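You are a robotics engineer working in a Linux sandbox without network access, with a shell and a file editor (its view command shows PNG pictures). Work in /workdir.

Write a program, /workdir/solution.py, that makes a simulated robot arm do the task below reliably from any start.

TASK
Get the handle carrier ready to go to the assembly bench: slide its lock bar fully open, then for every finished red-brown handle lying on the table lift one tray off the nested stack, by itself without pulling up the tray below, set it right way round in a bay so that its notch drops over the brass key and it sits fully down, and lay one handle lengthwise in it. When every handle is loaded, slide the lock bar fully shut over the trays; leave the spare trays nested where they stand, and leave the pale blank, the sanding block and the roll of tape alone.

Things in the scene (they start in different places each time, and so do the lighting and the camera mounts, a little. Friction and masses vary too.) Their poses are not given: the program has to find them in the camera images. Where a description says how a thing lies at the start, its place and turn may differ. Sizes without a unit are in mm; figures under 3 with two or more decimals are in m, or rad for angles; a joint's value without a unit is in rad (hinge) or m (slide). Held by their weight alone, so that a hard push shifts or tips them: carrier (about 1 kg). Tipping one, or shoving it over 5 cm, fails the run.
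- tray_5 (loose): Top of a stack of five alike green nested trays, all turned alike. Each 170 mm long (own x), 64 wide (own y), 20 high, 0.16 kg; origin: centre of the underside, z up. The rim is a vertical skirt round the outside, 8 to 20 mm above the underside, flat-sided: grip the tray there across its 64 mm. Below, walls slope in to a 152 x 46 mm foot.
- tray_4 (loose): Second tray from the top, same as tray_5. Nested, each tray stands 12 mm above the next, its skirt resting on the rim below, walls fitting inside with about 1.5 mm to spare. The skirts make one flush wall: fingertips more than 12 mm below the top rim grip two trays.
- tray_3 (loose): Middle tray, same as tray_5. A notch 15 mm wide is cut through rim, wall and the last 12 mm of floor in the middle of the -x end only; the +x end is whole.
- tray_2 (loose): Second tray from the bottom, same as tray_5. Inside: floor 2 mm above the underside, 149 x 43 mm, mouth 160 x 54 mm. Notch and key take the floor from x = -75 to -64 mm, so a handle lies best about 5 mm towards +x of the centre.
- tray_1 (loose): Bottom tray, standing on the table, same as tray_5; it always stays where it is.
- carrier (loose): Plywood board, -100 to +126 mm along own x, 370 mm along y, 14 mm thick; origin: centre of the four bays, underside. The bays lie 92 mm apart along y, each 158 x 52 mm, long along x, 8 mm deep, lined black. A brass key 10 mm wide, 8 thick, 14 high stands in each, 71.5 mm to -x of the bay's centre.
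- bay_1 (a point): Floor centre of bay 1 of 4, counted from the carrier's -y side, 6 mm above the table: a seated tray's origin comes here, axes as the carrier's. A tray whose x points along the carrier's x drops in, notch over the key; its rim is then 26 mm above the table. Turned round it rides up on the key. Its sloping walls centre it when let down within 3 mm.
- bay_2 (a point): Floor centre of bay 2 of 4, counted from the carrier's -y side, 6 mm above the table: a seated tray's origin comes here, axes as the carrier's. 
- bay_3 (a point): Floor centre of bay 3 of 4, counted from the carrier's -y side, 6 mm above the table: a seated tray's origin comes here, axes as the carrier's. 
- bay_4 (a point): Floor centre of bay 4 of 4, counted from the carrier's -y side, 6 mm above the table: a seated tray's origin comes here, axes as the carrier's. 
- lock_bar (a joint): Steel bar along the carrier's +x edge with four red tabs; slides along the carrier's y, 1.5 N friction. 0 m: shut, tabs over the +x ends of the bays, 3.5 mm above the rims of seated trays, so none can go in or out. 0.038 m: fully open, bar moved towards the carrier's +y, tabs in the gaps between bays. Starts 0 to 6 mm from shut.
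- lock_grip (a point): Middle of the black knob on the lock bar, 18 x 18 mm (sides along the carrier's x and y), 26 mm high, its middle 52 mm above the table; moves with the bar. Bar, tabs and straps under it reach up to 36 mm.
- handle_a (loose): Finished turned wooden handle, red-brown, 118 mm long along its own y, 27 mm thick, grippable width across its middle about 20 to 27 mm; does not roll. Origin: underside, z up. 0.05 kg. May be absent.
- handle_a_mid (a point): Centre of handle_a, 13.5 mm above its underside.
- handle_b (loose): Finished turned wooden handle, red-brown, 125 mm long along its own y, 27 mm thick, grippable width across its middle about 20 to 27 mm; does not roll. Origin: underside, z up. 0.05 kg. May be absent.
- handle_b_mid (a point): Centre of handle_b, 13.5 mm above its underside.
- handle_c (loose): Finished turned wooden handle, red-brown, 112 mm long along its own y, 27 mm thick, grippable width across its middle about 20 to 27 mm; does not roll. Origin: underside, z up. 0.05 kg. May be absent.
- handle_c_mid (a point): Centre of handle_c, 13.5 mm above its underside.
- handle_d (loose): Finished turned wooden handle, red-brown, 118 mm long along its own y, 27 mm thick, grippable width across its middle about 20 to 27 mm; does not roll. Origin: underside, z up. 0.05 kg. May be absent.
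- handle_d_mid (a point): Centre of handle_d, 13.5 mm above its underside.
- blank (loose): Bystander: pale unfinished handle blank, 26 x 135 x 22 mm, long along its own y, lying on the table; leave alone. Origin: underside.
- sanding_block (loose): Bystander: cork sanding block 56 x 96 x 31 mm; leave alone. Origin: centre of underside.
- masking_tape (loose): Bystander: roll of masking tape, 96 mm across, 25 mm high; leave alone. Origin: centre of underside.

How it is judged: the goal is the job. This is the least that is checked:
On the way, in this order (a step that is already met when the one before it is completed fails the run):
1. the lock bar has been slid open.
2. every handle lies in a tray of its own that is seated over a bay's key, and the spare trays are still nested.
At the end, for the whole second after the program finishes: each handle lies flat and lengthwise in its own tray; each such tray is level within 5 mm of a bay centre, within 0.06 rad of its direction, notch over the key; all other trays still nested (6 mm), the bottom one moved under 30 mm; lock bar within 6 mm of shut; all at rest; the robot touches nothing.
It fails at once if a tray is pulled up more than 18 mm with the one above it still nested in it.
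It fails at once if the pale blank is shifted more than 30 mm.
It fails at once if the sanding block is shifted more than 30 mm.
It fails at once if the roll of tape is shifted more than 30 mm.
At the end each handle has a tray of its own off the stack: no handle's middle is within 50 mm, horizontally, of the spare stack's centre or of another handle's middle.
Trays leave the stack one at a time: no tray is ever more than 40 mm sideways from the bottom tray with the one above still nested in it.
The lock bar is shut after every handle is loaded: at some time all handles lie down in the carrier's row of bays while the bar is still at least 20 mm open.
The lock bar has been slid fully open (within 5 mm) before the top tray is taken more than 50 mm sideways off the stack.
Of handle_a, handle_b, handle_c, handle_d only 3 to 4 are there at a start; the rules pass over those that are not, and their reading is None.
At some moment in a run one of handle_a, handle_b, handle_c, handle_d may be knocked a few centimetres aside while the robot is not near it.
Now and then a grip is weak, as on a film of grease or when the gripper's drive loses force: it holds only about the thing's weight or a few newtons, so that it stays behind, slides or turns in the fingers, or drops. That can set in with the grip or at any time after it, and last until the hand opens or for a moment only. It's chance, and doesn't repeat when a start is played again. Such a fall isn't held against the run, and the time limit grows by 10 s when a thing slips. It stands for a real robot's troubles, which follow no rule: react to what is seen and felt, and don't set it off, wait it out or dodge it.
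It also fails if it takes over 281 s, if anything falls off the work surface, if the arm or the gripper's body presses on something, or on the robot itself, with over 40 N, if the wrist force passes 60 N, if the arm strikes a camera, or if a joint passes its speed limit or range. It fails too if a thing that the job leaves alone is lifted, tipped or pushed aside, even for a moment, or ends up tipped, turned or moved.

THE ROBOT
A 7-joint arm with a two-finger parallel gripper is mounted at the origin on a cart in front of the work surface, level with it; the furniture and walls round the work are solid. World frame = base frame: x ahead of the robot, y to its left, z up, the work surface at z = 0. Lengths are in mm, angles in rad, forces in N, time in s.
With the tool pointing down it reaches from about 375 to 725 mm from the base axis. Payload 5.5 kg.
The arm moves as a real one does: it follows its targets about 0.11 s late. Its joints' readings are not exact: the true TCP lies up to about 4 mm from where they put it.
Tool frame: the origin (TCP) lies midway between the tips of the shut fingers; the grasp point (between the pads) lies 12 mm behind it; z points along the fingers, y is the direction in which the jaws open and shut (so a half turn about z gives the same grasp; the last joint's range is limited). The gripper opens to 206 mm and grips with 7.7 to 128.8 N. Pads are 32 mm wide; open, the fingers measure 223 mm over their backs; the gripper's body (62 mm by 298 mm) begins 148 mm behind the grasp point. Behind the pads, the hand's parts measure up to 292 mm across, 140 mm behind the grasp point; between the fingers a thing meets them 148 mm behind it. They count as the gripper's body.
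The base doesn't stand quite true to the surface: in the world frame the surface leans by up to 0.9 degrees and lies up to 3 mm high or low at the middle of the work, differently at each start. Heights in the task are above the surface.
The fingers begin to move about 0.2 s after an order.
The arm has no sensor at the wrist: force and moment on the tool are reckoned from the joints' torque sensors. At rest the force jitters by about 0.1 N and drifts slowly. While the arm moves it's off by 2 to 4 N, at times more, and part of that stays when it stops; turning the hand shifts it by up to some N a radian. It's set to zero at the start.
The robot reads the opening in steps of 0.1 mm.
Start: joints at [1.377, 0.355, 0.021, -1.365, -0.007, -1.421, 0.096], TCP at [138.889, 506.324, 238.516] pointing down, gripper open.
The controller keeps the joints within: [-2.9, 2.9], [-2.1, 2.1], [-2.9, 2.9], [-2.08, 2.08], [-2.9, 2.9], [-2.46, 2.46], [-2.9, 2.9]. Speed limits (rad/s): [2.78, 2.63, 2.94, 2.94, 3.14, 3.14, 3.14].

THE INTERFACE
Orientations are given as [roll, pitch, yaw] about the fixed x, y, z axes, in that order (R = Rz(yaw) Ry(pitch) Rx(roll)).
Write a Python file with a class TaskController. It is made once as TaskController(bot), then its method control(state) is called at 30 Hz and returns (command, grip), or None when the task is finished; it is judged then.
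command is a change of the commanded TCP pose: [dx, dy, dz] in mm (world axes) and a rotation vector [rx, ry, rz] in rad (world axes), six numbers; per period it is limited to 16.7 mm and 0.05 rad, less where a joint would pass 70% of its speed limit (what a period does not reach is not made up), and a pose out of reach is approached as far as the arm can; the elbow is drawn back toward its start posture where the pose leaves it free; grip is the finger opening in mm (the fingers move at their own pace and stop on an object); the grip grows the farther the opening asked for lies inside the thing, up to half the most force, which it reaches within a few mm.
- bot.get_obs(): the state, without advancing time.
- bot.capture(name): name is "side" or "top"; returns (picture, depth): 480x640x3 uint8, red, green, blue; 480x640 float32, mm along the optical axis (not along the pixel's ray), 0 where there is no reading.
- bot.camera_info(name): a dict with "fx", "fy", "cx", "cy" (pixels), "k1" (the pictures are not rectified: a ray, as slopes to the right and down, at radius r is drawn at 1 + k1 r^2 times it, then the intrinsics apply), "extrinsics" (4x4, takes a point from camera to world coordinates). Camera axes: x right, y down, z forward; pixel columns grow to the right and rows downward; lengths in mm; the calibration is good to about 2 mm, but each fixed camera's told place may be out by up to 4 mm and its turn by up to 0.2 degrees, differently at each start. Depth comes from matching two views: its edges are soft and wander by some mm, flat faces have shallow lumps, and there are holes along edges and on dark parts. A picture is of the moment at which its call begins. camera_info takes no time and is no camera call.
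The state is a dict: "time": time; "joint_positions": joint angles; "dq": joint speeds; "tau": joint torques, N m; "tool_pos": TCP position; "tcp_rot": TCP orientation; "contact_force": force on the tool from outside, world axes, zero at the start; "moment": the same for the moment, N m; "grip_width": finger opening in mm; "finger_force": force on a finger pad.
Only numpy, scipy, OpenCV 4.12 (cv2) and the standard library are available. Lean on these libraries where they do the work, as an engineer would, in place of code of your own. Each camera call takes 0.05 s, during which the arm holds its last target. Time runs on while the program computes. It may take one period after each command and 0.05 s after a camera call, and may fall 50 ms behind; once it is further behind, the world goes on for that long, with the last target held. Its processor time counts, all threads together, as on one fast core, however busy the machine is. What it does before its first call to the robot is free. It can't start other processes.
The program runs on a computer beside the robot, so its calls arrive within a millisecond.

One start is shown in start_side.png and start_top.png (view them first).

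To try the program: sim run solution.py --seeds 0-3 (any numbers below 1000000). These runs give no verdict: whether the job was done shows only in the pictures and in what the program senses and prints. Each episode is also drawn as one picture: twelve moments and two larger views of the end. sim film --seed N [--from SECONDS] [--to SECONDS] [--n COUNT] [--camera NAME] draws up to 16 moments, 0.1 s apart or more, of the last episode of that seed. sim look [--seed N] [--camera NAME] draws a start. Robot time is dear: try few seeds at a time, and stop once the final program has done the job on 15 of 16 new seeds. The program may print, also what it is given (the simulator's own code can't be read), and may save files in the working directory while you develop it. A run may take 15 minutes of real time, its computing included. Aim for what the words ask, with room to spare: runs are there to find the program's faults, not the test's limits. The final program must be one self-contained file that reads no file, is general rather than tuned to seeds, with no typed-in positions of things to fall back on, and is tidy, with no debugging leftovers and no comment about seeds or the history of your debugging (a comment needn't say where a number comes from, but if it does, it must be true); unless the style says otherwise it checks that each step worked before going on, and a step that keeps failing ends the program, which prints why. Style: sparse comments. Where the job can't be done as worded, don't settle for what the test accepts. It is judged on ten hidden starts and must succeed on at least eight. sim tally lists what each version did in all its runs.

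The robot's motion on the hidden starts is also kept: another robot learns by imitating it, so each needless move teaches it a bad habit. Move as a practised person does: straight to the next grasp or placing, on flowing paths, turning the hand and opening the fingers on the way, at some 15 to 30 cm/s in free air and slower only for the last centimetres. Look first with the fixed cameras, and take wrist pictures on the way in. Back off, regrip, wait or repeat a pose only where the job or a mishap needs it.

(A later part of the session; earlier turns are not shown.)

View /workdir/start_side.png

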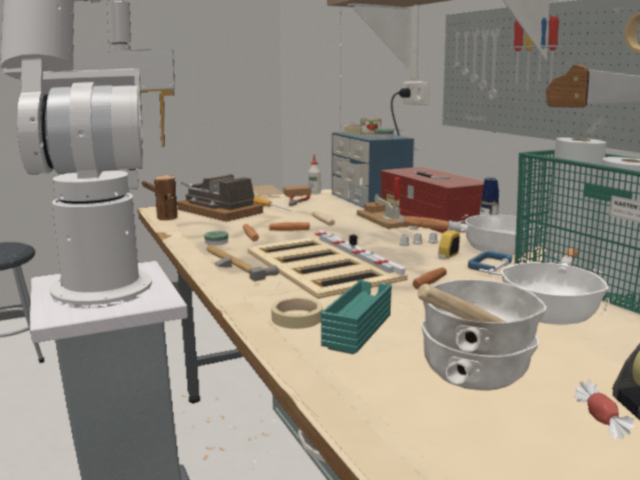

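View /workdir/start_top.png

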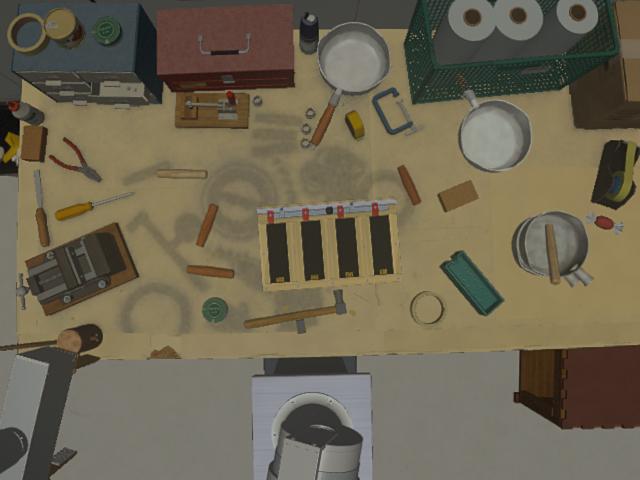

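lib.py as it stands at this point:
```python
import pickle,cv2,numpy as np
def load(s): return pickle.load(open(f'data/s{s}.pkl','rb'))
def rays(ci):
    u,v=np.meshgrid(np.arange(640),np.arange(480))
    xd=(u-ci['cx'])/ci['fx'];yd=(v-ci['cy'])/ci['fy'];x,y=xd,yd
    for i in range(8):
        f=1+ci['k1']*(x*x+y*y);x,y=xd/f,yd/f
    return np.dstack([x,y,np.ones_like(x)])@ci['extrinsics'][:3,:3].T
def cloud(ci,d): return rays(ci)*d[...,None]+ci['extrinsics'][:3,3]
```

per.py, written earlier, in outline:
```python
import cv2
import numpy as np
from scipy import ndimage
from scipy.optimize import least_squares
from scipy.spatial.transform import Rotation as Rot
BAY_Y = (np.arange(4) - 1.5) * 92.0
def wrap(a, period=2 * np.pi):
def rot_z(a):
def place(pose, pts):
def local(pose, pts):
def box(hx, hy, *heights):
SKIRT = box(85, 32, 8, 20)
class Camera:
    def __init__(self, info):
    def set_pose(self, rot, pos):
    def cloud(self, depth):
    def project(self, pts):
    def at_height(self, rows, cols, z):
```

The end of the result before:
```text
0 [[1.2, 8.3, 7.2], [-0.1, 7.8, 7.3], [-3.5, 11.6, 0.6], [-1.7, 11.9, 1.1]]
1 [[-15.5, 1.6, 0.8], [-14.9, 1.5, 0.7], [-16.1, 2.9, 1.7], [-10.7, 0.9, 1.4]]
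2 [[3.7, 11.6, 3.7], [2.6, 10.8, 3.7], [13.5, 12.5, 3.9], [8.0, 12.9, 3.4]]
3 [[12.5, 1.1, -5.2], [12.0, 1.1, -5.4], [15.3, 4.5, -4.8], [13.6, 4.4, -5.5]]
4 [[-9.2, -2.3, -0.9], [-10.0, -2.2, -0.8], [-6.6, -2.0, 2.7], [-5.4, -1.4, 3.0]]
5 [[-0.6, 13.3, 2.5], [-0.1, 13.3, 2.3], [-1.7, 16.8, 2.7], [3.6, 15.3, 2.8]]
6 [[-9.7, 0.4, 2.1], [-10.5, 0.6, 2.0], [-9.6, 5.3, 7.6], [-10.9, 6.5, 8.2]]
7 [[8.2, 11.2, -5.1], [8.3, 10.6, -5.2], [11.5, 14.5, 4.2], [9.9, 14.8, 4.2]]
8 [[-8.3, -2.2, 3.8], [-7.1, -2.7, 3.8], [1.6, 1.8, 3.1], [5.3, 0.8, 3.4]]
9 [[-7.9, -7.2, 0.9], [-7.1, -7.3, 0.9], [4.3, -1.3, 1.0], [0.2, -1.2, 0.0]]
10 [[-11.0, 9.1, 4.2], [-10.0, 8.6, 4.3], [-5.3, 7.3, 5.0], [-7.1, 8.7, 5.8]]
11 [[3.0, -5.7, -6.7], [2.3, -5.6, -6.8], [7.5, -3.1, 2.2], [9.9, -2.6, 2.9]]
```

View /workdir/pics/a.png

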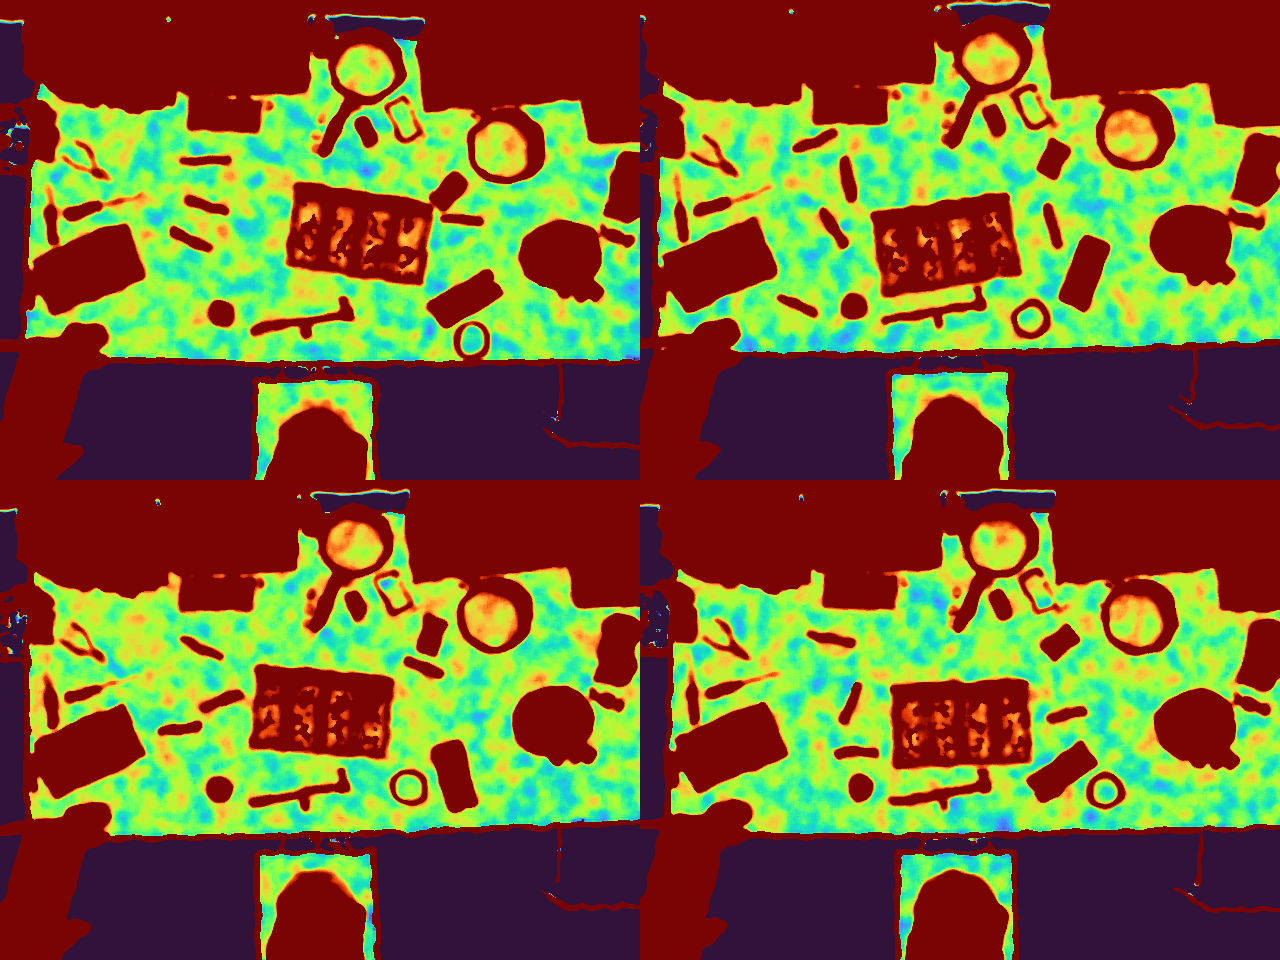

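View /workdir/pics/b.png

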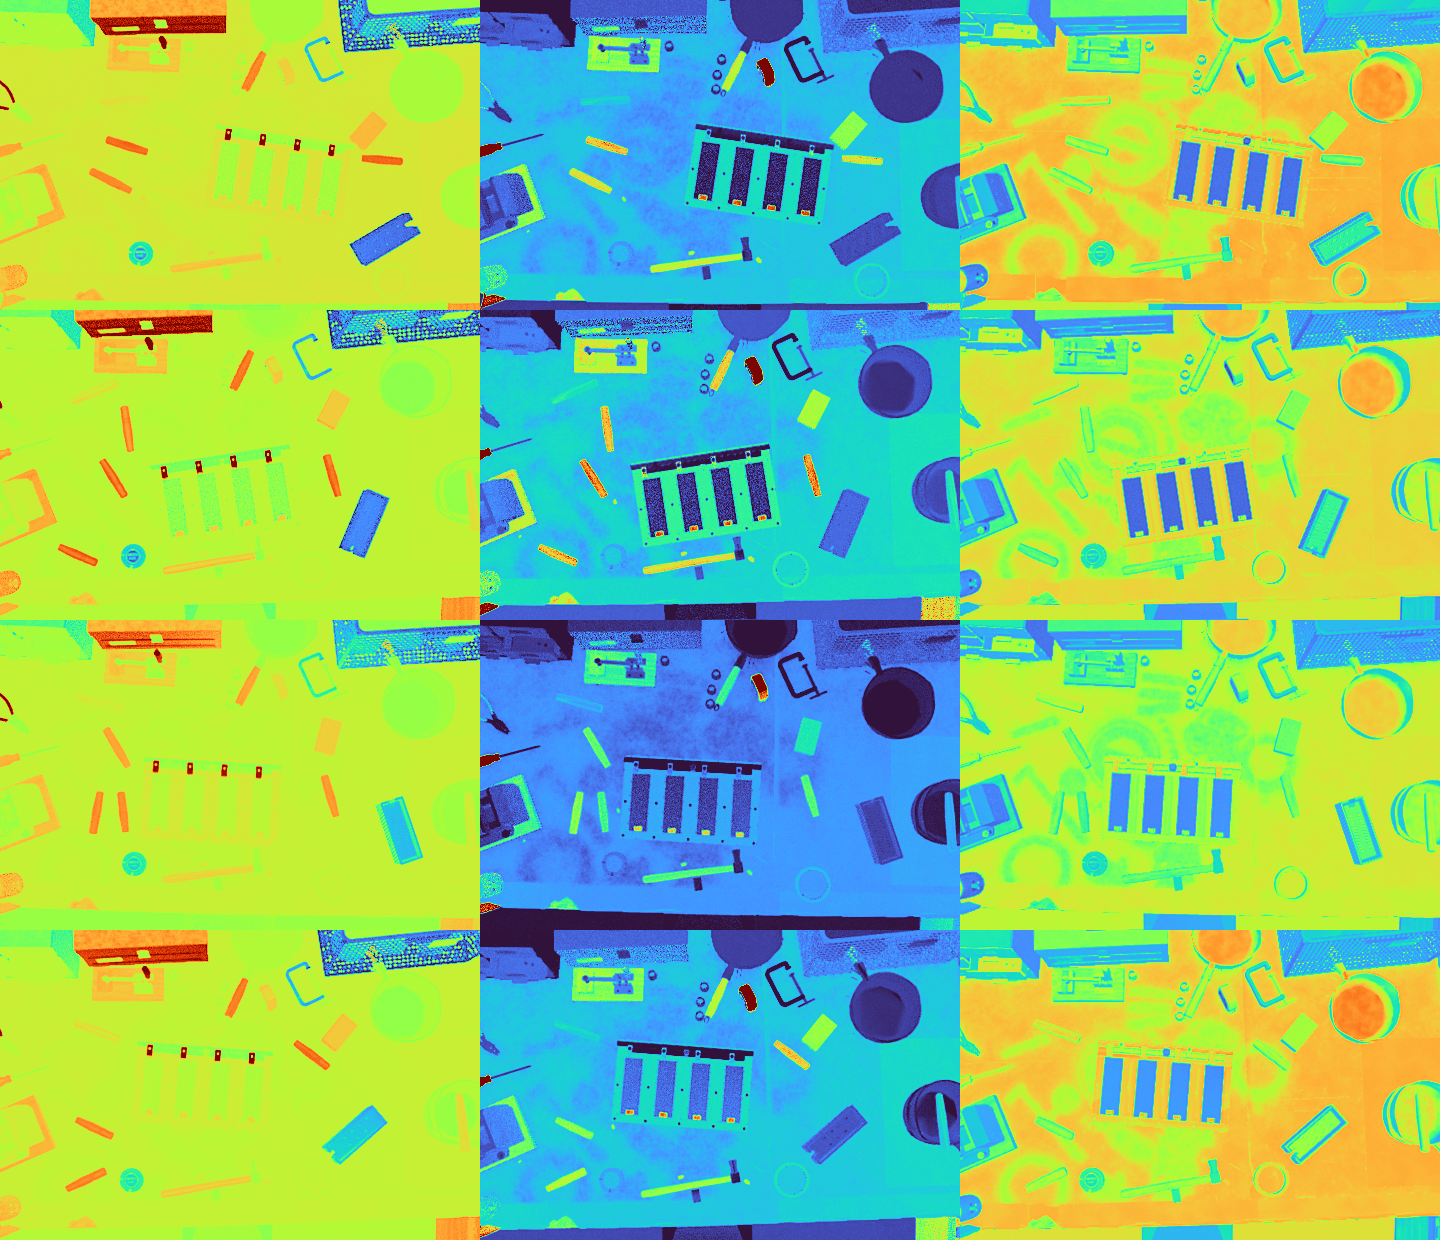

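```bash
cd /workdir; cat >> per.py <<'E'


def sample(img, uv):
    return ndimage.map_coordinates(img, [uv[..., 1], uv[..., 0]], order=1, mode="nearest")


def blobs(mask, least):
    n, labels, stats, _ = cv2.connectedComponentsWithStats(mask.astype(np.uint8), connectivity=4)
    for i in range(1, n):
        x, y, w, h, area = stats[i]
        if area >= least:
            rows, cols = np.nonzero(labels[y:y + h, x:x + w] == i)
            yield rows + y, cols + x


def oblong(pts):
    """Centre, direction, length and width of the rectangle with the points' moments."""
    var, axes = np.linalg.eigh(np.cov(pts[:, :2].T))
    width, length = np.sqrt(12 * np.maximum(var, 0))
    return pts.mean(0), np.arctan2(axes[1, 1], axes[0, 1]), length, width


class View:
    def __init__(self, cam, picture, depth):
        self.cam, self.valid = cam, depth > 0
        self.red, green, _ = cv2.split(picture.astype(np.float32) + 1)
        self.cloud = cam.cloud(depth)
        x, y, self.height = cv2.split(self.cloud)
        flat = cam.cloud((20 - cam.pos[2]).astype(np.float32) / np.minimum(cam.rays[..., 2], -1e-3))
        self.near = (flat[..., 0] > 220) & (np.hypot(flat[..., 0], flat[..., 1]) < 800)
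        table = (self.near & self.valid & (abs(self.height) < 5))[::4, ::4]
        ratio = cv2.log(self.red / green)
        self.redness = ratio - np.median(ratio[::4, ::4][table])
        self.red /= np.median(self.red[::4, ::4][table])
        self.light = green / np.median(green[::4, ::4][table])

    def edges(self, uv, normals, reach):
        """Where the picture brightens most along each normal: offsets in pixels, and contrast."""
        t = np.arange(-reach - 1.5, reach + 1.6, 0.25)
        profile = sample(self.red, uv[:, None] + normals[:, None] * t[:, None])
        slope = ndimage.gaussian_filter1d(profile, 2.2, axis=1, order=1, mode="nearest")
        k = slope[:, 6:-6].argmax(1) + 6
        a, b, c = (slope[np.arange(len(k)), k + i] for i in (-1, 0, 1))
        peak = (b >= a) & (b >= c)
        return t[k] + 0.125 * (c - a) / np.maximum(2 * b - a - c, 1e-6) * peak, b * 8 * peak

    def outline(self, corners):
        """Points along the silhouette of a convex body, as weights of its corners, and normals."""
        uv = self.cam.project(corners)
        hull = cv2.convexHull(uv.astype(np.float32), returnPoints=False).ravel()
        weights, normals = [], []
        for i, j in zip(hull, np.roll(hull, -1)):
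            d = uv[j] - uv[i]
            n = np.linalg.norm(d)
            s = np.arange(1.5, n - 1.4, 1.0) / max(n, 1)
            w = np.zeros((len(s), len(corners)))
            w[:, i], w[:, j] = 1 - s, s
            weights.append(w)
            normals.append(np.tile([d[1], -d[0]], (len(s), 1)) / max(n, 1))
        return np.vstack(weights), np.vstack(normals)

    def green_edges(self, corners, reach):
        w, normals = self.outline(corners)
        uv = self.cam.project(w @ corners)
        shift, contrast = self.edges(uv, normals, reach)
        uv = uv + normals * shift[:, None]
        ok = ((contrast > 0.15) & (sample(self.redness, uv - 1.5 * normals) < -0.3)
              & (sample(self.redness, uv + 1.5 * normals) > -0.25))
        return w[ok], uv[ok], normals[ok], ok.mean()

def fit_green(view, corners_of, guess, spread, reaches=(4,2,1.5)):
    p = guess = np.array(guess, float)
    for reach in reaches:
        w, uv, normals, share = view.green_edges(corners_of(p), reach)
        def misfit(q):
            return np.r_[((view.cam.project(w @ corners_of(q)) - uv) * normals).sum(1), (q - guess) / spread]
        r = least_squares(misfit, p, loss="soft_l1", f_scale=0.3, x_scale=spread, max_nfev=8)
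        p = r.x
    return p, share, r.fun[:-len(p)].std(), r.fun[:-len(p)].mean()

def find_carrier(view):
    cam = view.cam
    found = []
    for px in blobs(view.near & (view.light < 0.55) & (abs(view.redness) < 0.35), 700):
        centre, _, length, width = oblong(cam.at_height(*px, 10))
        if 135 < length < 175 and 42 < width < 62:
            found.append(centre)
    if len(found) != 4:
        return None
    centre, along, _, _ = oblong(np.array(found))
    pose = np.r_[centre[:2], 0, along + np.pi / 2]
    tabs = local(pose, cam.at_height(*np.nonzero(view.near & (view.redness > 0.85)), 33))
    tabs = tabs[(abs(abs(tabs[:, 0]) - 100) < 25) & (abs(tabs[:, 1]) < 190)]
    if np.median(tabs[:, 0]) < 0:
        pose[3] += np.pi
    pts, out = [], []
    for y in BAY_Y:
        for s in (-1, 1):
            for x in np.arange(-70, 71, 3.0):
                pts.append([x, y + 26 * s, 14]); out.append([0, s, 0])
            for dy in (-21, -19, -17, -15, 15, 17, 19, 21):
                pts.append([79 * s, y + dy, 14]); out.append([s, 0, 0])
    pts, out = np.array(pts), np.array(out)
    wall_seen = ((local(pose, cam.pos) - pts) * out).sum(1) < 0
    pts[wall_seen, 2] = 6
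    for reach in (2.5, 1.5):
        uv = cam.project(place(pose, pts))
        normals = cam.project(place(pose, pts + out)) - uv
        normals /= np.linalg.norm(normals, axis=1, keepdims=True)
        uv = uv + normals * view.edges(uv, normals, reach)[0][:, None]
        r = least_squares(lambda p: ((cam.project(place(p, pts)) - uv) * normals).sum(1)+p[4], np.r_[pose[:4],0], loss="soft_l1", f_scale=0.3)
        pose = r.x
    pose[3] = wrap(pose[3])
    return pose, r.fun.std(), [r.fun[out[:,0]==s].mean() for s in(-1,1)]

def find_knob(view, carrier):
    pts = view.cam.at_height(*np.nonzero(view.near & (view.light < 0.5) & (abs(view.redness) < 0.35)), 58)
    p = local(carrier, pts)
    p = p[(abs(p[:,0]-105)<18)&(abs(p[:,1])<190)]
    c = np.median(p,0)
    for i in range(2): c = p[np.linalg.norm(p-c,axis=1)<16].mean(0)
    tabs = local(carrier, view.cam.at_height(*np.nonzero(view.near & (view.redness > 0.8)), 33))
    tabs = tabs[(abs(tabs[:, 0] - 100) < 25) & (abs(tabs[:, 1]) < 210)]
    return c, wrap(tabs[:,1]-46-20,92).mean()+20, np.percentile(tabs[:,0],[1,99]),wrap(tabs[:,1]-46-20,92).std()*12**.5

def find_stack(view):
    for px in blobs(view.near & (view.redness < -0.3), 900):
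        centre, yaw, length, width = oblong(view.cam.at_height(*px, 40))
        if 150 < length < 215 and 55 < width < 105:
            b = box(85, 32, 8, 68)
            p, *q = fit_green(view, lambda p: place(np.r_[p[:2], 0, p[2]], b), np.r_[centre[:2], yaw], np.array([20, 20, .3]))
            pose = np.r_[p[:2], 0, p[2]]
            g = np.array([[x, y, 66] for x in range(68, 84, 2) for y in range(-6, 7, 2)], float)
            hs=[]
            for s in (1, -1):
                u, v = np.rint(view.cam.project(place(pose, g * [s, 1, 1]))).astype(int).T
                hs.append(np.where(view.valid[v,u],view.height[v,u],np.nan))
            hs=[np.nanmean(h) for h in hs]
            if hs[0]<hs[1]: pose[3]+=np.pi
            pose[3]=wrap(pose[3])
            return pose,q,hs

def find_handles(view):
    o=[]
    for px in blobs(view.near & (view.redness > 0.36), 150):
        centre, yaw, length, width = oblong(view.cam.at_height(*px, 15))
        o.append(np.r_[centre[:2],yaw,length,width,np.median(view.redness[px]),np.percentile(view.height[px][view.valid[px]],70)])
    return o
E
python3 - <<'E'
from lib import *
from per import *
import time
np.set_printoptions(precision=3,suppress=True,linewidth=170)
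for s in range(12):
  D=load(s);c='top'
  cam=Camera(D[c+'_info']);cam.level(D[c][0][1])
  t=time.time();v=View(cam,*D[c][0]);t1=time.time()
  car,*q=find_carrier(v);print(s,'car',car,np.hstack(q),'knob',np.hstack(find_knob(v,np.r_[car[:2],0,car[3]])))
  t2=time.time();st=find_stack(v);print('  stack',np.hstack(st),np.diff([t,t1,t2,time.time()]))
  cs=Camera(D['side_info']);cs.level(D['side'][0][1]);vs=View(cs,*D['side'][0])
  r=fit_green(vs,lambda p:place(p,np.vstack([box(85,32,8,68),box(76,23,0)])),st[0],np.array([5,5,20,.3]),(6,3,2))
  print('  side',r[0]-st[0],np.array(r[1:]))
  for h in find_handles(v):print('     ',h)
E
```

```text
0 car [ 532.103 -110.427   -1.087   -0.148    0.068] [0.145 0.131 0.138] knob [ 95.748  -4.496  58.     11.02   79.978 107.176  14.142]
  stack [ 374.839 -384.851    0.       2.092    0.961    0.125    0.335   54.351   16.626] [0.014 0.016 0.01 ]
  side [ 7.663 18.322 -7.403  0.009] [0.893 0.484 0.07 ]
      [618.409 293.794   1.274 111.899  19.661   0.401  24.216]
      [ 583.454 -390.18     1.499  105.815   19.358    0.423   24.737]
1 car [472.861   6.447   0.382   0.134   0.042] [0.142 0.078 0.071] knob [ 96.295  -2.447  58.     13.012  80.221 108.183  14.671]
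  stack [ 401.698 -348.852    0.      -0.432    0.994    0.168    0.366   30.548   55.232] [0.015 0.012 0.009]
  side [13.327  6.735 -7.825  0.013] [0.921 0.28  0.084]
      [666.665 268.29   -3.001 120.112  25.282   0.416  23.066]
      [ 531.345 -274.56    -2.89   111.02    21.292    0.459   24.25 ]
      [533.094 305.302  -2.585 112.604  21.773   0.456  24.444]
      [332.393 401.971   1.154 106.935  21.664   0.474  22.677]
2 car [519.096 -25.644   0.021  -0.123   0.044] [0.165 0.158 0.158] knob [ 96.007  -4.108  58.     11.336  80.426 108.302  14.591]
  stack [ 349.232 -370.978    0.       0.242    0.972    0.146    0.313   24.49    54.194] [0.008 0.012 0.007]
  side [ 6.574 21.453 -8.983 -0.005] [0.951 0.282 0.017]
      [ 647.327 -306.48     1.162  105.803   20.936    0.454   23.682]
      [497.619 360.86    1.641 110.531  20.534   0.435  24.328]
3 car [485.714 -23.628   7.63    0.025   0.063] [0.185 0.066 0.068] knob [ 97.467  -4.403  58.     11.139  81.858 108.401  13.365]
  stack [ 365.15  -282.612    0.      -0.964    0.977    0.175    0.174   29.389   52.417] [0.011 0.013 0.008]
  side [13.553 27.95  -8.754  0.026] [0.812 0.489 0.098]
      [557.387 274.685   2.785 109.844  20.513   0.408  23.903]
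      [ 519.875 -313.216    1.783  106.194   19.487    0.426   22.493]
      [421.377 259.006   1.578 112.823  19.479   0.406  22.5  ]
4 car [562.937  48.748   2.546  -0.129   0.002] [0.158 0.122 0.117] knob [ 96.203  -5.74   58.      9.917  80.251 108.572  14.962]
  stack [ 552.505 -404.768    0.      -1.533    0.96     0.149    0.246   31.031   56.944] [0.008 0.011 0.008]
  side [ 6.746 -1.978 -3.985  0.001] [ 0.204  0.1   -0.001]
      [ 566.952 -221.762   -2.898  110.746   22.529    0.411   25.538]
      [398.178 341.765   1.451 112.342  22.572   0.416  24.701]
5 car [542.272  73.25   -2.993  -0.067  -0.001] [0.17  0.027 0.003] knob [ 95.74   -5.199  58.     10.428  79.349 107.155  14.826]
  stack [ 394.038 -262.742    0.      -2.471    0.977    0.312    0.334   52.864   25.943] [0.01  0.012 0.008]
  side [ 10.957  24.655 -10.652   0.006] [0.931 0.387 0.017]
      [ 550.22  -348.291   -2.769  109.783   21.033    0.416   25.38 ]
      [421.692 418.187   2.962 110.111  22.128   0.417  22.082]
6 car [491.698  49.995   3.054  -0.036   0.124] [ 0.168 -0.031 -0.063] knob [ 96.543  -2.72   58.     12.876  82.426 107.17   12.966]
  stack [ 434.13  -452.517    0.      -2.801    0.706    0.138    0.134   56.591   39.639] [0.008 0.012 0.008]
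  side [11.362 16.663 -7.411 -0.003] [0.626 0.285 0.025]
      [462.613 358.198   3.027 109.557  22.738   0.381  23.132]
7 car [494.886 -45.219   8.537  -0.079   0.026] [0.175 0.099 0.121] knob [ 96.684  -3.012  58.     12.524  80.793 109.076  14.842]
  stack [ 364.881 -377.263    0.      -1.814    0.954    0.183    0.073   23.959   54.925] [0.01  0.013 0.008]
  side [ 9.138 25.373 -9.324 -0.004] [0.787 0.28  0.055]
      [ 615.476 -336.084    0.817  106.045   20.79     0.441   25.62 ]
      [611.285 344.247   1.169 113.349  21.209   0.416  26.664]
      [512.245 287.666   2.603 111.407  21.783   0.413  25.078]
8 car [500.289 -14.648   0.573   0.086   0.009] [0.162 0.091 0.072] knob [ 95.873  -6.795  58.      8.334  80.263 108.291  15.116]
  stack [ 388.256 -406.664    0.      -0.73     0.977    0.172    0.316   38.505   54.625] [0.008 0.013 0.008]
  side [ 1.109 -0.763 -1.512  0.006] [ 0.095  0.18  -0.017]
      [623.651 299.91   -3.079 112.542  21.535   0.427  23.252]
      [509.599 282.44    2.19  111.632  21.945   0.424  24.357]
      [385.743 372.225  -2.846 105.507  21.529   0.449  23.605]
9 car [602.84    3.26    3.19    0.083   0.037] [0.149 0.092 0.101] knob [ 96.187  -4.303  58.     12.21   80.94  108.503  14.332]
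  stack [ 439.853 -297.549    0.       1.797    0.959    0.128    0.146   55.053   14.974] [0.01  0.013 0.007]
  side [-5.128  0.795 -1.345 -0.034] [ 0.161  0.224 -0.002]
      [592.38  332.027  -2.466 107.408  20.571   0.437  21.667]
      [ 577.113 -396.788    2.222  111.725   20.996    0.416   20.979]
      [531.12  229.715  -3.029 110.961  21.213   0.414  22.874]
10 car [568.781  57.641  -1.073  -0.107   0.091] [0.153 0.037 0.054] knob [ 95.452  -5.937  58.     10.439  80.265 107.137  13.773]
  stack [ 434.308 -344.058    0.      -0.896    0.918    0.156    0.274   23.107   57.939] [0.009 0.013 0.009]
  side [-1.632  0.897 -1.364 -0.013] [0.257 0.087 0.001]
      [ 655.463 -244.942    0.888  110.562   21.638    0.448   24.515]
      [473.104 351.056   1.113 105.997  20.053   0.392  22.429]
      [334.075 375.51    1.991 110.267  21.054   0.395  26.734]
11 car [486.932 -58.977   5.648  -0.142   0.042] [0.142 0.071 0.079] knob [ 96.309  -6.422  58.      9.701  80.407 108.969  14.753]
  stack [ 338.069 -323.003    0.       2.075    0.966    0.16     0.234   53.849   21.34 ] [0.009 0.014 0.008]
  side [0.023 0.013 1.067 0.005] [ 0.094  0.224 -0.004]
      [640.165 301.111   2.124 111.327  20.425   0.438  23.289]
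      [ 499.615 -381.036    2.701  112.379   21.408    0.431   23.693]
      [508.365 274.227   1.995 105.116  19.99    0.454  23.313]
```

```bash
cd /workdir; cat per.py > exp.py; cat >> exp.py <<'E'
import pickle,time
np.set_printoptions(precision=2,suppress=True,linewidth=170)
class TaskController:
    def __init__(s,bot):
        s.bot=bot; s.g=s.run(); s.grip=206; s.log=[]; s.pics=[]
    def control(s,st):
        s.st=st
        if not s.log:
            s.p=st['tool_pos'].copy(); s.R=Rot.from_euler('xyz',st['tcp_rot']); s.q=np.r_[s.p,st['tcp_rot'][2]]; s.tilt=np.eye(3); s.org=np.zeros(3)
        try: next(s.g)
        except StopIteration:
            pickle.dump((s.log,s.pics,s.info),open('data/e_%d.pkl'%abs(s.info[0][1]),'wb')); return None
        p=s.tilt@s.q[:3]+s.org; R=Rot.from_matrix(s.tilt)*Rot.from_euler('xyz',[np.pi,0,s.q[3]])
        c=np.r_[p-s.p,(R*s.R.inv()).as_rotvec()]; s.p,s.R=p,R
        s.log.append(np.r_[st['time'],p,st['tool_pos'],st['contact_force'],st['moment'],s.grip,st['grip_width'],st['finger_force'],st['joint_positions']])
        return c,s.grip
    def go(s,q,v=250):
        a=s.q.copy();q=np.array(q,float);T=max(.5,1.7*np.linalg.norm(q[:3]-a[:3])/v,1.9*abs(q[3]-a[3])/1.3);n=int(T*30)
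        for i in range(1,n+1):
            u=i/n;s.q=a+(q-a)*u**3*(10-15*u+6*u*u);yield
    def wait(s,t):
        for i in range(int(t*30)):yield
    def rep(s,n,pic=False):
        st=s.st;here=s.tilt.T@(st['tool_pos']-s.org);print(n,round(st['time'],2),s.q,here,st['tcp_rot'],'F',st['contact_force'],st['moment'],st['grip_width'],round(st['finger_force'],1))
        if pic:s.pics.append((n,here,s.q[3],s.bot.capture('top'),s.bot.capture('side')))
    def touch(s):
        f=s.st['contact_force'][2]
        for i in range(90):
            s.q[2]-=.3;yield
            if s.st['contact_force'][2]-f>6:break
        s.rep('touch'); yield from s.wait(.3); s.rep('after')
    def run(s):
        cam=Camera(s.bot.camera_info('top'));im,d=s.bot.capture('top');s.tilt,s.org=cam.level(d);v=View(cam,im,d)
        s.q[:3]=s.tilt.T@(s.p-s.org)
        car=find_carrier(v)[0][:4];car[2]=0;k=place(car,find_knob(v,car)[0]);stack=find_stack(v)[0]
        s.info=(car,k,stack,s.tilt,s.org,s.bot.camera_info('top'),s.bot.camera_info('side'));print(s.info[:3]);s.rep('start',1)
        s.grip=0;y=car[3];ey=rot_z(y)[:,1]
        yield from s.go([*k[:2],76,y]);yield from s.wait(.4);s.rep('over',1)
        yield from s.touch();dz=(s.tilt.T@(s.st['tool_pos']-s.org))[2]-65
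        yield from s.go([*k[:2],76,y]);s.grip=45;yield from s.wait(1);s.rep('open',1)
        yield from s.go([*k[:2],44+dz,y]);s.grip=15;yield from s.wait(1);s.rep('gripped',1)
        f=s.st['contact_force']@ey
        for i in range(90):
            s.q[:3]+=ey*.6;yield
            if s.st['contact_force']@ey-f<-6:break
        s.rep('slid');s.grip=40;yield from s.wait(.7)
        yield from s.go([*s.q[:2],110,y]);s.grip=50
        y=wrap(stack[3]+.7,np.pi)-.7
        yield from s.go([*stack[:2],110,y]);yield from s.go([*stack[:2],76+dz,y]);yield from s.wait(.3);s.rep('stack',1)
        yield from s.touch();dz=(s.tilt.T@(s.st['tool_pos']-s.org))[2]-68
        yield from s.go([*stack[:2],76+dz,y]);s.grip=90;yield from s.wait(1);s.rep('open',1)
        yield from s.go([*stack[:2],60+dz,y]);yield from s.wait(.3);s.rep('down');s.grip=60;yield from s.wait(1);s.rep('grip',1)
        yield from s.go([*stack[:2],100+dz,y]);yield from s.wait(.4);s.rep('lift',1)
        b=place(car,[0,138,0])
        yield from s.go([*b[:2],100,car[3]]);yield from s.go([*b[:2],60,car[3]]);yield from s.wait(.4);s.rep('hover',1)
        yield from s.go([*b[:2],33+dz,car[3]]);yield from s.touch();s.grip=76;yield from s.wait(.7);s.rep('rel',1)
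        yield from s.go([*b[:2],130,car[3]]);yield from s.go([*stack[:2],130,1.9])
        for a in (2.1,2.3,2.5,2.7):
            yield from s.go([*stack[:2],130,a]);yield from s.wait(.4);s.rep('yaw');print(s.st['joint_positions'])
        s.rep('end',1)
E
sim run exp.py --seeds 1-3; ls data pics
```

```text
seed 1: ran (39.81 s, 0.06 s of it while the program computed)
  peaks (forces smoothed over 0.04 s; joint_speed as a share of its limit): {'wrist_N': 35.65, 'joint_speed': 0.71}
  printed:
    (array([472.84,   6.44,   0.  ,   0.13]), array([568.46,  16.72,  58.  ]), array([ 401.68, -348.83,    0.  ,   -0.43]))
    start 0.0 [135.34 506.3  231.1    1.3 ] [135.34 506.3  231.1 ] [-3.14  0.    1.3 ] F [0. 0. 0.] [ 0.   -0.01  0.  ] 205.547 0.0
    over 5.17 [568.46  16.72  76.     0.13] [567.29  17.15  75.87] [-3.14  0.02  0.13] F [-3.84  0.96  0.5 ] [0.04 0.04 0.03] 0.428 0.0
    touch 6.94 [568.46  16.72  61.     0.13] [568.63  17.1   62.36] [-3.14  0.01  0.13] F [-5.1   2.12 12.12] [0.23 0.45 0.04] 0.428 5.3
    after 7.24 [568.46  16.72  61.     0.13] [568.69  16.86  62.3 ] [-3.14  0.01  0.13] F [-7.39  1.71 17.66] [0.13 1.15 0.02] 0.428 8.1
    open 8.74 [568.46  16.72  76.     0.13] [568.56  17.1   76.5 ] [-3.14  0.01  0.13] F [-2.72  0.33  0.99] [ 0.02 -0.03 -0.01] 45.047 0.0
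    gripped 10.34 [568.46  16.72  41.3    0.13] [568.7   17.19  41.69] [-3.14  0.01  0.13] F [-4.09  0.2  -9.09] [ 0.1  -0.17 -0.04] 17.655 64.4
    slid 13.44 [561.25  70.24  41.3    0.13] [561.86  68.73  41.79] [-3.14  0.01  0.13] F [-1.94 -2.21 -7.7 ] [-0.35 -0.71  0.05] 17.655 64.4
    stack 18.48 [ 401.68 -348.83   73.3    -0.43] [ 399.84 -347.11   70.69] [ 3.14  0.02 -0.43] F [-5.26  0.81  1.08] [-0.01  0.03 -0.24] 49.969 0.0
    touch 19.54 [ 401.68 -348.83   64.6    -0.43] [ 402.23 -348.74   66.86] [ 3.14  0.01 -0.43] F [-4.22  0.89  9.07] [ 0.34  0.1  -0.23] 49.969 4.1
    after 19.84 [ 401.68 -348.83   64.6    -0.43] [ 402.42 -349.47   66.27] [ 3.14  0.01 -0.43] F [-6.35  2.99 28.62] [ 1.01  0.74 -0.26] 49.969 13.9
    open 21.34 [ 401.68 -348.83   74.27   -0.43] [ 403.13 -349.38   75.49] [ 3.14  0.01 -0.43] F [-4.59  0.56 -1.31] [ 0.12  0.16 -0.22] 89.987 0.0
    down 22.24 [ 401.68 -348.83   58.27   -0.43] [ 400.98 -347.9    58.11] [ 3.14  0.02 -0.43] F [-4.91  1.28  0.45] [ 0.03  0.07 -0.19] 89.987 0.0
    grip 23.24 [ 401.68 -348.83   58.27   -0.43] [ 402.09 -348.51   58.31] [ 3.14  0.01 -0.43] F [-5.26  1.87 -1.02] [ 0.09  0.15 -0.16] 63.55800000000001 64.4
    lift 24.24 [ 401.68 -348.83   98.27   -0.43] [ 403.48 -349.72  100.87] [ 3.14  0.01 -0.43] F [-4.13  1.47 -2.26] [ 0.12  0.14 -0.13] 63.55800000000001 64.4
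    hover 28.57 [454.42 143.21  60.     0.13] [453.69 143.13  60.19] [-3.14  0.01  0.13] F [-2.73 -0.12 -2.13] [ 0.02  0.11 -0.05] 63.55800000000001 64.4
    touch 29.68 [454.42 143.21  26.77   0.13] [453.17 142.95  27.93] [-3.14  0.02  0.13] F [-5.08  1.25 14.94] [ 0.09  1.51 -0.07] 63.55800000000001 64.4
    after 29.98 [454.42 143.21  26.77   0.13] [452.87 142.62  26.9 ] [-3.14  0.02  0.13] F [-5.59  0.34 16.36] [-0.1   1.8  -0.07] 63.55800000000001 64.4
    rel 30.68 [454.42 143.21  26.77   0.13] [454.98 143.73  27.12] [-3.14  0.01  0.13] F [-3.09  1.44 -0.23] [0.06 0.09 0.08] 75.97 0.0
    yaw 35.71 [ 401.68 -348.83  130.      2.1 ] [ 402.49 -348.37  130.23] [-3.13 -0.01  2.1 ] F [1.18 2.95 0.02] [ 0.1  -0.1  -0.14] 75.97 0.0
    [-0.67  0.44  0.07 -1.54 -0.04 -1.18 -2.69]
    yaw 36.61 [ 401.68 -348.83  130.      2.3 ] [ 400.58 -347.51  130.45] [-3.13 -0.01  2.3 ] F [1.24 3.74 0.27] [ 0.12 -0.09 -0.24] 75.97 0.0
    [-0.72  0.42  0.15 -1.57 -0.07 -1.18 -2.86]
    yaw 37.51 [ 401.68 -348.83  130.      2.5 ] [ 401.44 -349.33  130.82] [-3.13 -0.01  2.5 ] F [ 2.22  4.34 -0.25] [ 0.13 -0.15 -0.34] 75.97 0.0
    [-1.06  0.35  0.61 -1.7  -0.22 -1.17 -2.89]
    yaw 38.41 [ 401.68 -348.83  130.      2.7 ] [ 402.67 -348.44  130.83] [-3.14 -0.01  2.7 ] F [ 3.34  4.3  -0.26] [ 0.13 -0.18 -0.41] 75.97 0.0
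    [-1.46  0.35  1.15 -1.83 -0.35 -1.2  -2.9 ]
    end 38.41 [ 401.68 -348.83  130.      2.7 ] [ 402.67 -348.44  130.83] [-3.14 -0.01  2.7 ] F [ 3.34  4.3  -0.26] [ 0.13 -0.18 -0.41] 75.97 0.0
seed 2: ran (40.64 s, 0.06 s of it while the program computed)
  peaks (forces smoothed over 0.04 s; joint_speed as a share of its limit): {'wrist_N': 34.08, 'joint_speed': 0.74}
  printed:
    (array([519.1 , -25.64,   0.  ,  -0.12]), array([614.05, -41.68,  58.  ]), array([ 349.25, -370.96,    0.  ,    0.24]))
    start 0.0 [139.72 508.59 230.07   1.3 ] [139.72 508.59 230.07] [-3.14  0.    1.3 ] F [0. 0. 0.] [ 0.  0. -0.] 205.547 0.0
    over 5.64 [614.05 -41.68  76.    -0.12] [612.63 -41.14  76.01] [-3.13  0.   -0.12] F [-1.01 -0.59  0.64] [-0.01 -0.01 -0.06] 0.428 0.0
    touch 7.84 [614.05 -41.68  57.1   -0.12] [614.26 -41.32  58.63] [-3.13 -0.   -0.12] F [-4.12  0.87 18.06] [ 0.49  0.63 -0.14] 0.428 8.7
    after 8.14 [614.05 -41.68  57.1   -0.12] [614.27 -41.47  58.6 ] [-3.13 -0.   -0.12] F [-6.7   0.69 20.38] [ 0.47  1.46 -0.13] 0.428 9.7
    open 9.64 [614.05 -41.68  76.    -0.12] [614.17 -41.3   76.48] [-3.13 -0.   -0.12] F [-1.29 -2.41 -0.29] [ 0.12 -0.04 -0.07] 45.047 0.0
    gripped 11.24 [614.05 -41.68  37.6   -0.12] [614.41 -41.28  38.01] [-3.13 -0.   -0.12] F [ -1.67  -2.16 -10.35] [ 0.11 -0.43 -0.08] 17.655 64.4
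    slid 14.34 [620.67  11.92  37.6   -0.12] [620.63  10.59  38.07] [-3.13 -0.   -0.12] F [ -0.72  -2.   -10.31] [-0.01 -0.45 -0.01] 17.655 64.4
    stack 19.51 [ 349.25 -370.96   69.6     0.24] [ 347.43 -369.76   68.1 ] [-3.13 -0.    0.24] F [-0.64 -0.49  0.41] [-0.02 -0.03 -0.06] 49.969 0.0
    touch 20.54 [ 349.25 -370.96   61.2     0.24] [ 349.61 -371.18   63.33] [-3.13 -0.01  0.24] F [ 0.69  0.92 15.54] [ 1.14 -0.28 -0.11] 49.969 8.2
    after 20.84 [ 349.25 -370.96   61.2     0.24] [ 349.67 -371.26   62.94] [-3.13 -0.01  0.24] F [-0.04  4.1  33.24] [ 2.31 -0.01 -0.11] 49.969 16.8
    open 22.34 [ 349.25 -370.96   70.94    0.24] [ 349.59 -370.31   71.3 ] [-3.13 -0.01  0.24] F [-0.67 -1.62 -1.53] [ 0.17  0.01 -0.06] 89.987 0.0
    down 23.24 [ 349.25 -370.96   54.94    0.24] [ 348.11 -370.5    54.86] [-3.13 -0.01  0.24] F [-0.99 -1.33  1.66] [-0.08 -0.05 -0.09] 89.987 0.0
    grip 24.24 [ 349.25 -370.96   54.94    0.24] [ 349.12 -370.22   54.9 ] [-3.13 -0.01  0.24] F [-1.27 -1.37  0.32] [-0.1  -0.03 -0.1 ] 63.55800000000001 64.4
    lift 25.24 [ 349.25 -370.96   94.94    0.24] [ 350.81 -371.54   97.  ] [-3.14 -0.01  0.24] F [ 0.01 -2.18 -2.02] [ 0.11  0.07 -0.01] 63.55800000000001 64.4
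    hover 29.74 [536.01 111.31  60.    -0.12] [534.09 110.97  58.45] [-3.13  0.   -0.12] F [-2.59 -1.29 -0.6 ] [-0.04 -0.06 -0.16] 63.55800000000001 64.4
    touch 30.38 [536.01 111.31  27.64  -0.12] [534.17 111.19  28.06] [-3.13 -0.   -0.12] F [-0.85 -0.47  9.66] [-0.33 -0.96 -0.03] 63.55800000000001 64.4
    after 30.68 [536.01 111.31  27.64  -0.12] [534.14 110.84  26.54] [-3.13 -0.   -0.12] F [-3.02 -0.5  10.63] [-0.31 -0.38 -0.12] 63.55800000000001 64.4
    rel 31.38 [536.01 111.31  27.64  -0.12] [536.17 111.7   27.89] [-3.13 -0.   -0.12] F [-1.69 -1.4   0.  ] [ 0.07 -0.05 -0.11] 75.97 0.0
    yaw 36.54 [ 349.25 -370.96  130.      2.1 ] [ 349.09 -370.57  130.42] [ 3.13 -0.01  2.1 ] F [-0.87  0.52 -0.25] [-0.05 -0.01  0.06] 75.97 0.0
    [-0.8   0.39  0.08 -1.63 -0.02 -1.14 -2.81]
    yaw 37.44 [ 349.25 -370.96  130.      2.3 ] [ 347.92 -371.2   131.91] [ 3.13 -0.01  2.3 ] F [0.09 2.27 0.14] [-0.1  -0.07  0.15] 75.97 0.0
    [-1.06  0.32  0.43 -1.73 -0.13 -1.13 -2.89]
    yaw 38.34 [ 349.25 -370.96  130.      2.5 ] [ 350.08 -369.66  129.07] [ 3.13 -0.01  2.49] F [ 0.63  0.25 -0.39] [-0.   -0.01 -0.02] 75.97 0.0
    [-1.51  0.28  1.02 -1.87 -0.25 -1.13 -2.9 ]
    yaw 39.24 [ 349.25 -370.96  130.      2.7 ] [ 350.85 -371.43  131.56] [3.13 0.   2.69] F [0.09 1.72 0.32] [-0.08 -0.03  0.07] 75.97 0.0
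    [-1.84  0.34  1.5  -1.96 -0.36 -1.18 -2.9 ]
    end 39.24 [ 349.25 -370.96  130.      2.7 ] [ 350.85 -371.43  131.56] [3.13 0.   2.69] F [0.09 1.72 0.32] [-0.08 -0.03  0.07] 75.97 0.0
seed 3: ran (38.04 s, 0.06 s of it while the program computed)
  peaks (forces smoothed over 0.04 s; joint_speed as a share of its limit): {'wrist_N': 53.0, 'joint_speed': 0.76}
  printed:
    (array([485.7 , -23.63,   0.  ,   0.03]), array([583.24, -25.58,  58.  ]), array([ 365.12, -282.61,    0.  ,   -0.96]))
    start 0.0 [141.73 506.19 247.19   1.3 ] [141.73 506.19 247.19] [-3.14  0.    1.3 ] F [0. 0. 0.] [-0. -0. -0.] 205.547 0.0
    over 5.44 [583.24 -25.58  76.     0.03] [581.89 -25.05  75.97] [-3.14 -0.01  0.03] F [-0.19 -0.85 -1.2 ] [-0.01  0.1  -0.03] 0.428 0.0
    touch 6.78 [583.24 -25.58  64.9    0.03] [583.37 -25.19  66.18] [-3.14 -0.01  0.03] F [-0.11 -0.36  5.89] [ 0.07  0.07 -0.02] 0.428 2.7
    after 7.08 [583.24 -25.58  64.9    0.03] [583.41 -25.37  66.08] [-3.14 -0.01  0.03] F [-3.65  0.17 15.06] [ 0.28  1.11 -0.02] 0.428 7.1
    open 8.57 [583.24 -25.58  76.     0.03] [583.27 -25.19  76.48] [-3.14 -0.01  0.03] F [ 0.49 -2.01 -1.47] [-0.08  0.07 -0.07] 45.047 0.0
    gripped 10.18 [583.24 -25.58  45.08   0.03] [583.93 -25.17  45.69] [-3.14 -0.01  0.03] F [-1.34 -1.49 -9.73] [ 0.12 -0.05 -0.02] 17.655 64.4
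    slid 13.28 [581.88  28.4   45.08   0.03] [582.01  27.06  45.5 ] [-3.14 -0.01  0.03] F [ -0.53  -3.41 -10.46] [-0.08 -0.09 -0.03] 17.655 64.4
    stack 17.84 [ 365.12 -282.61   77.08   -0.96] [ 364.26 -280.58   75.  ] [-3.13 -0.   -0.97] F [-0.48 -1.47 -1.25] [-0.01  0.06 -0.05] 49.969 0.0
    touch 19.14 [ 365.12 -282.61   66.28   -0.96] [ 366.02 -282.52   68.91] [-3.13 -0.01 -0.96] F [-0.17 -1.31  6.05] [ 0.37  0.05 -0.  ] 49.969 3.2
    after 19.44 [ 365.12 -282.61   66.28   -0.96] [ 366.11 -282.64   68.18] [-3.13 -0.01 -0.96] F [-3.57  4.44 37.02] [2.36 0.83 0.03] 49.969 18.4
    open 20.94 [ 365.12 -282.61   76.18   -0.96] [ 366.76 -283.16   77.35] [-3.13 -0.01 -0.96] F [-1.01 -1.45 -1.55] [ 0.01  0.11 -0.06] 89.987 0.0
    down 21.84 [ 365.12 -282.61   60.18   -0.96] [ 363.95 -282.21   59.97] [-3.13 -0.01 -0.96] F [-0.67 -2.52  0.17] [-0.12  0.06 -0.07] 89.987 0.0
    grip 22.84 [ 365.12 -282.61   60.18   -0.96] [ 365.93 -281.46   60.45] [-3.13 -0.01 -0.97] F [-0.98 -2.44 -2.2 ] [-0.09  0.11 -0.07] 63.55800000000001 64.4
    lift 23.84 [ 365.12 -282.61  100.18   -0.96] [ 367.21 -282.8   102.2 ] [-3.13 -0.01 -0.96] F [-0.82 -2.01 -3.7 ] [ 0.    0.12 -0.07] 63.55800000000001 64.4
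    hover 27.64 [482.22 114.33  60.     0.03] [481.49 114.31  60.28] [-3.14 -0.01  0.03] F [-0.87 -2.95 -4.12] [-0.14  0.19 -0.13] 63.55800000000001 64.4
    touch 28.48 [482.22 114.33  31.08   0.03] [481.54 114.17  31.54] [ 3.14 -0.01  0.03] F [-1.09 -1.71 15.44] [-0.36 -0.58 -0.1 ] 63.55800000000001 64.4
    after 28.77 [482.22 114.33  31.08   0.03] [481.56 114.11  31.16] [ 3.14 -0.01  0.03] F [-1.37 -0.   32.66] [ 0.06 -0.53 -0.14] 63.55800000000001 64.4
    rel 29.48 [482.22 114.33  31.08   0.03] [483.22 114.99  31.34] [-3.14 -0.02  0.03] F [-0.01 -1.73 -0.95] [-0.08  0.08 -0.08] 75.97 0.0
    yaw 33.94 [ 365.12 -282.61  130.      2.1 ] [ 366.06 -281.53  129.79] [3.13 0.   2.1 ] F [-0.48  0.27 -2.24] [-0.06  0.01  0.02] 75.97 0.0
    [-0.56  0.3  -0.   -1.78  0.01 -1.05 -2.67]
    yaw 34.84 [ 365.12 -282.61  130.      2.3 ] [ 364.08 -281.46  130.56] [3.13 0.   2.3 ] F [-0.1   0.29 -2.07] [-0.03 -0.03 -0.  ] 75.97 0.0
    [-0.61  0.29  0.05 -1.79 -0.01 -1.05 -2.85]
    yaw 35.74 [ 365.12 -282.61  130.      2.5 ] [ 364.58 -282.6   131.43] [3.14 0.01 2.49] F [-0.79 -1.13 -0.22] [-0.06  0.04  0.07] 75.97 0.0
    [-1.06  0.19  0.6  -1.94 -0.12 -1.04 -2.9 ]
    yaw 36.64 [ 365.12 -282.61  130.      2.7 ] [ 367.01 -280.48  129.83] [3.13 0.01 2.64] F [-1.6   0.17 -1.12] [0.01 0.07 0.05] 75.97 0.0
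    [-1.62  0.13  1.29 -2.07 -0.14 -1.03 -2.9 ]
    end 36.64 [ 365.12 -282.61  130.      2.7 ] [ 367.01 -280.48  129.83] [3.13 0.01 2.64] F [-1.6   0.17 -1.12] [0.01 0.07 0.05] 75.97 0.0
seed 1 drawn, picture: /workdir/pics/film_15_1.png
seed 2 drawn, picture: /workdir/pics/film_15_2.png
seed 3 drawn, picture: /workdir/pics/film_15_3.png
3 run
data:
e_23.pkl
e_25.pkl
e_6.pkl
s0.pkl
s1.pkl
s10.pkl
s11.pkl
s2.pkl
s3.pkl
s4.pkl
s5.pkl
s6.pkl
s7.pkl
s8.pkl
s9.pkl

pics:
a.png
b.png
film_15_1.png
film_15_2.png
film_15_3.png
m0.png
m1.png
m2.png
```

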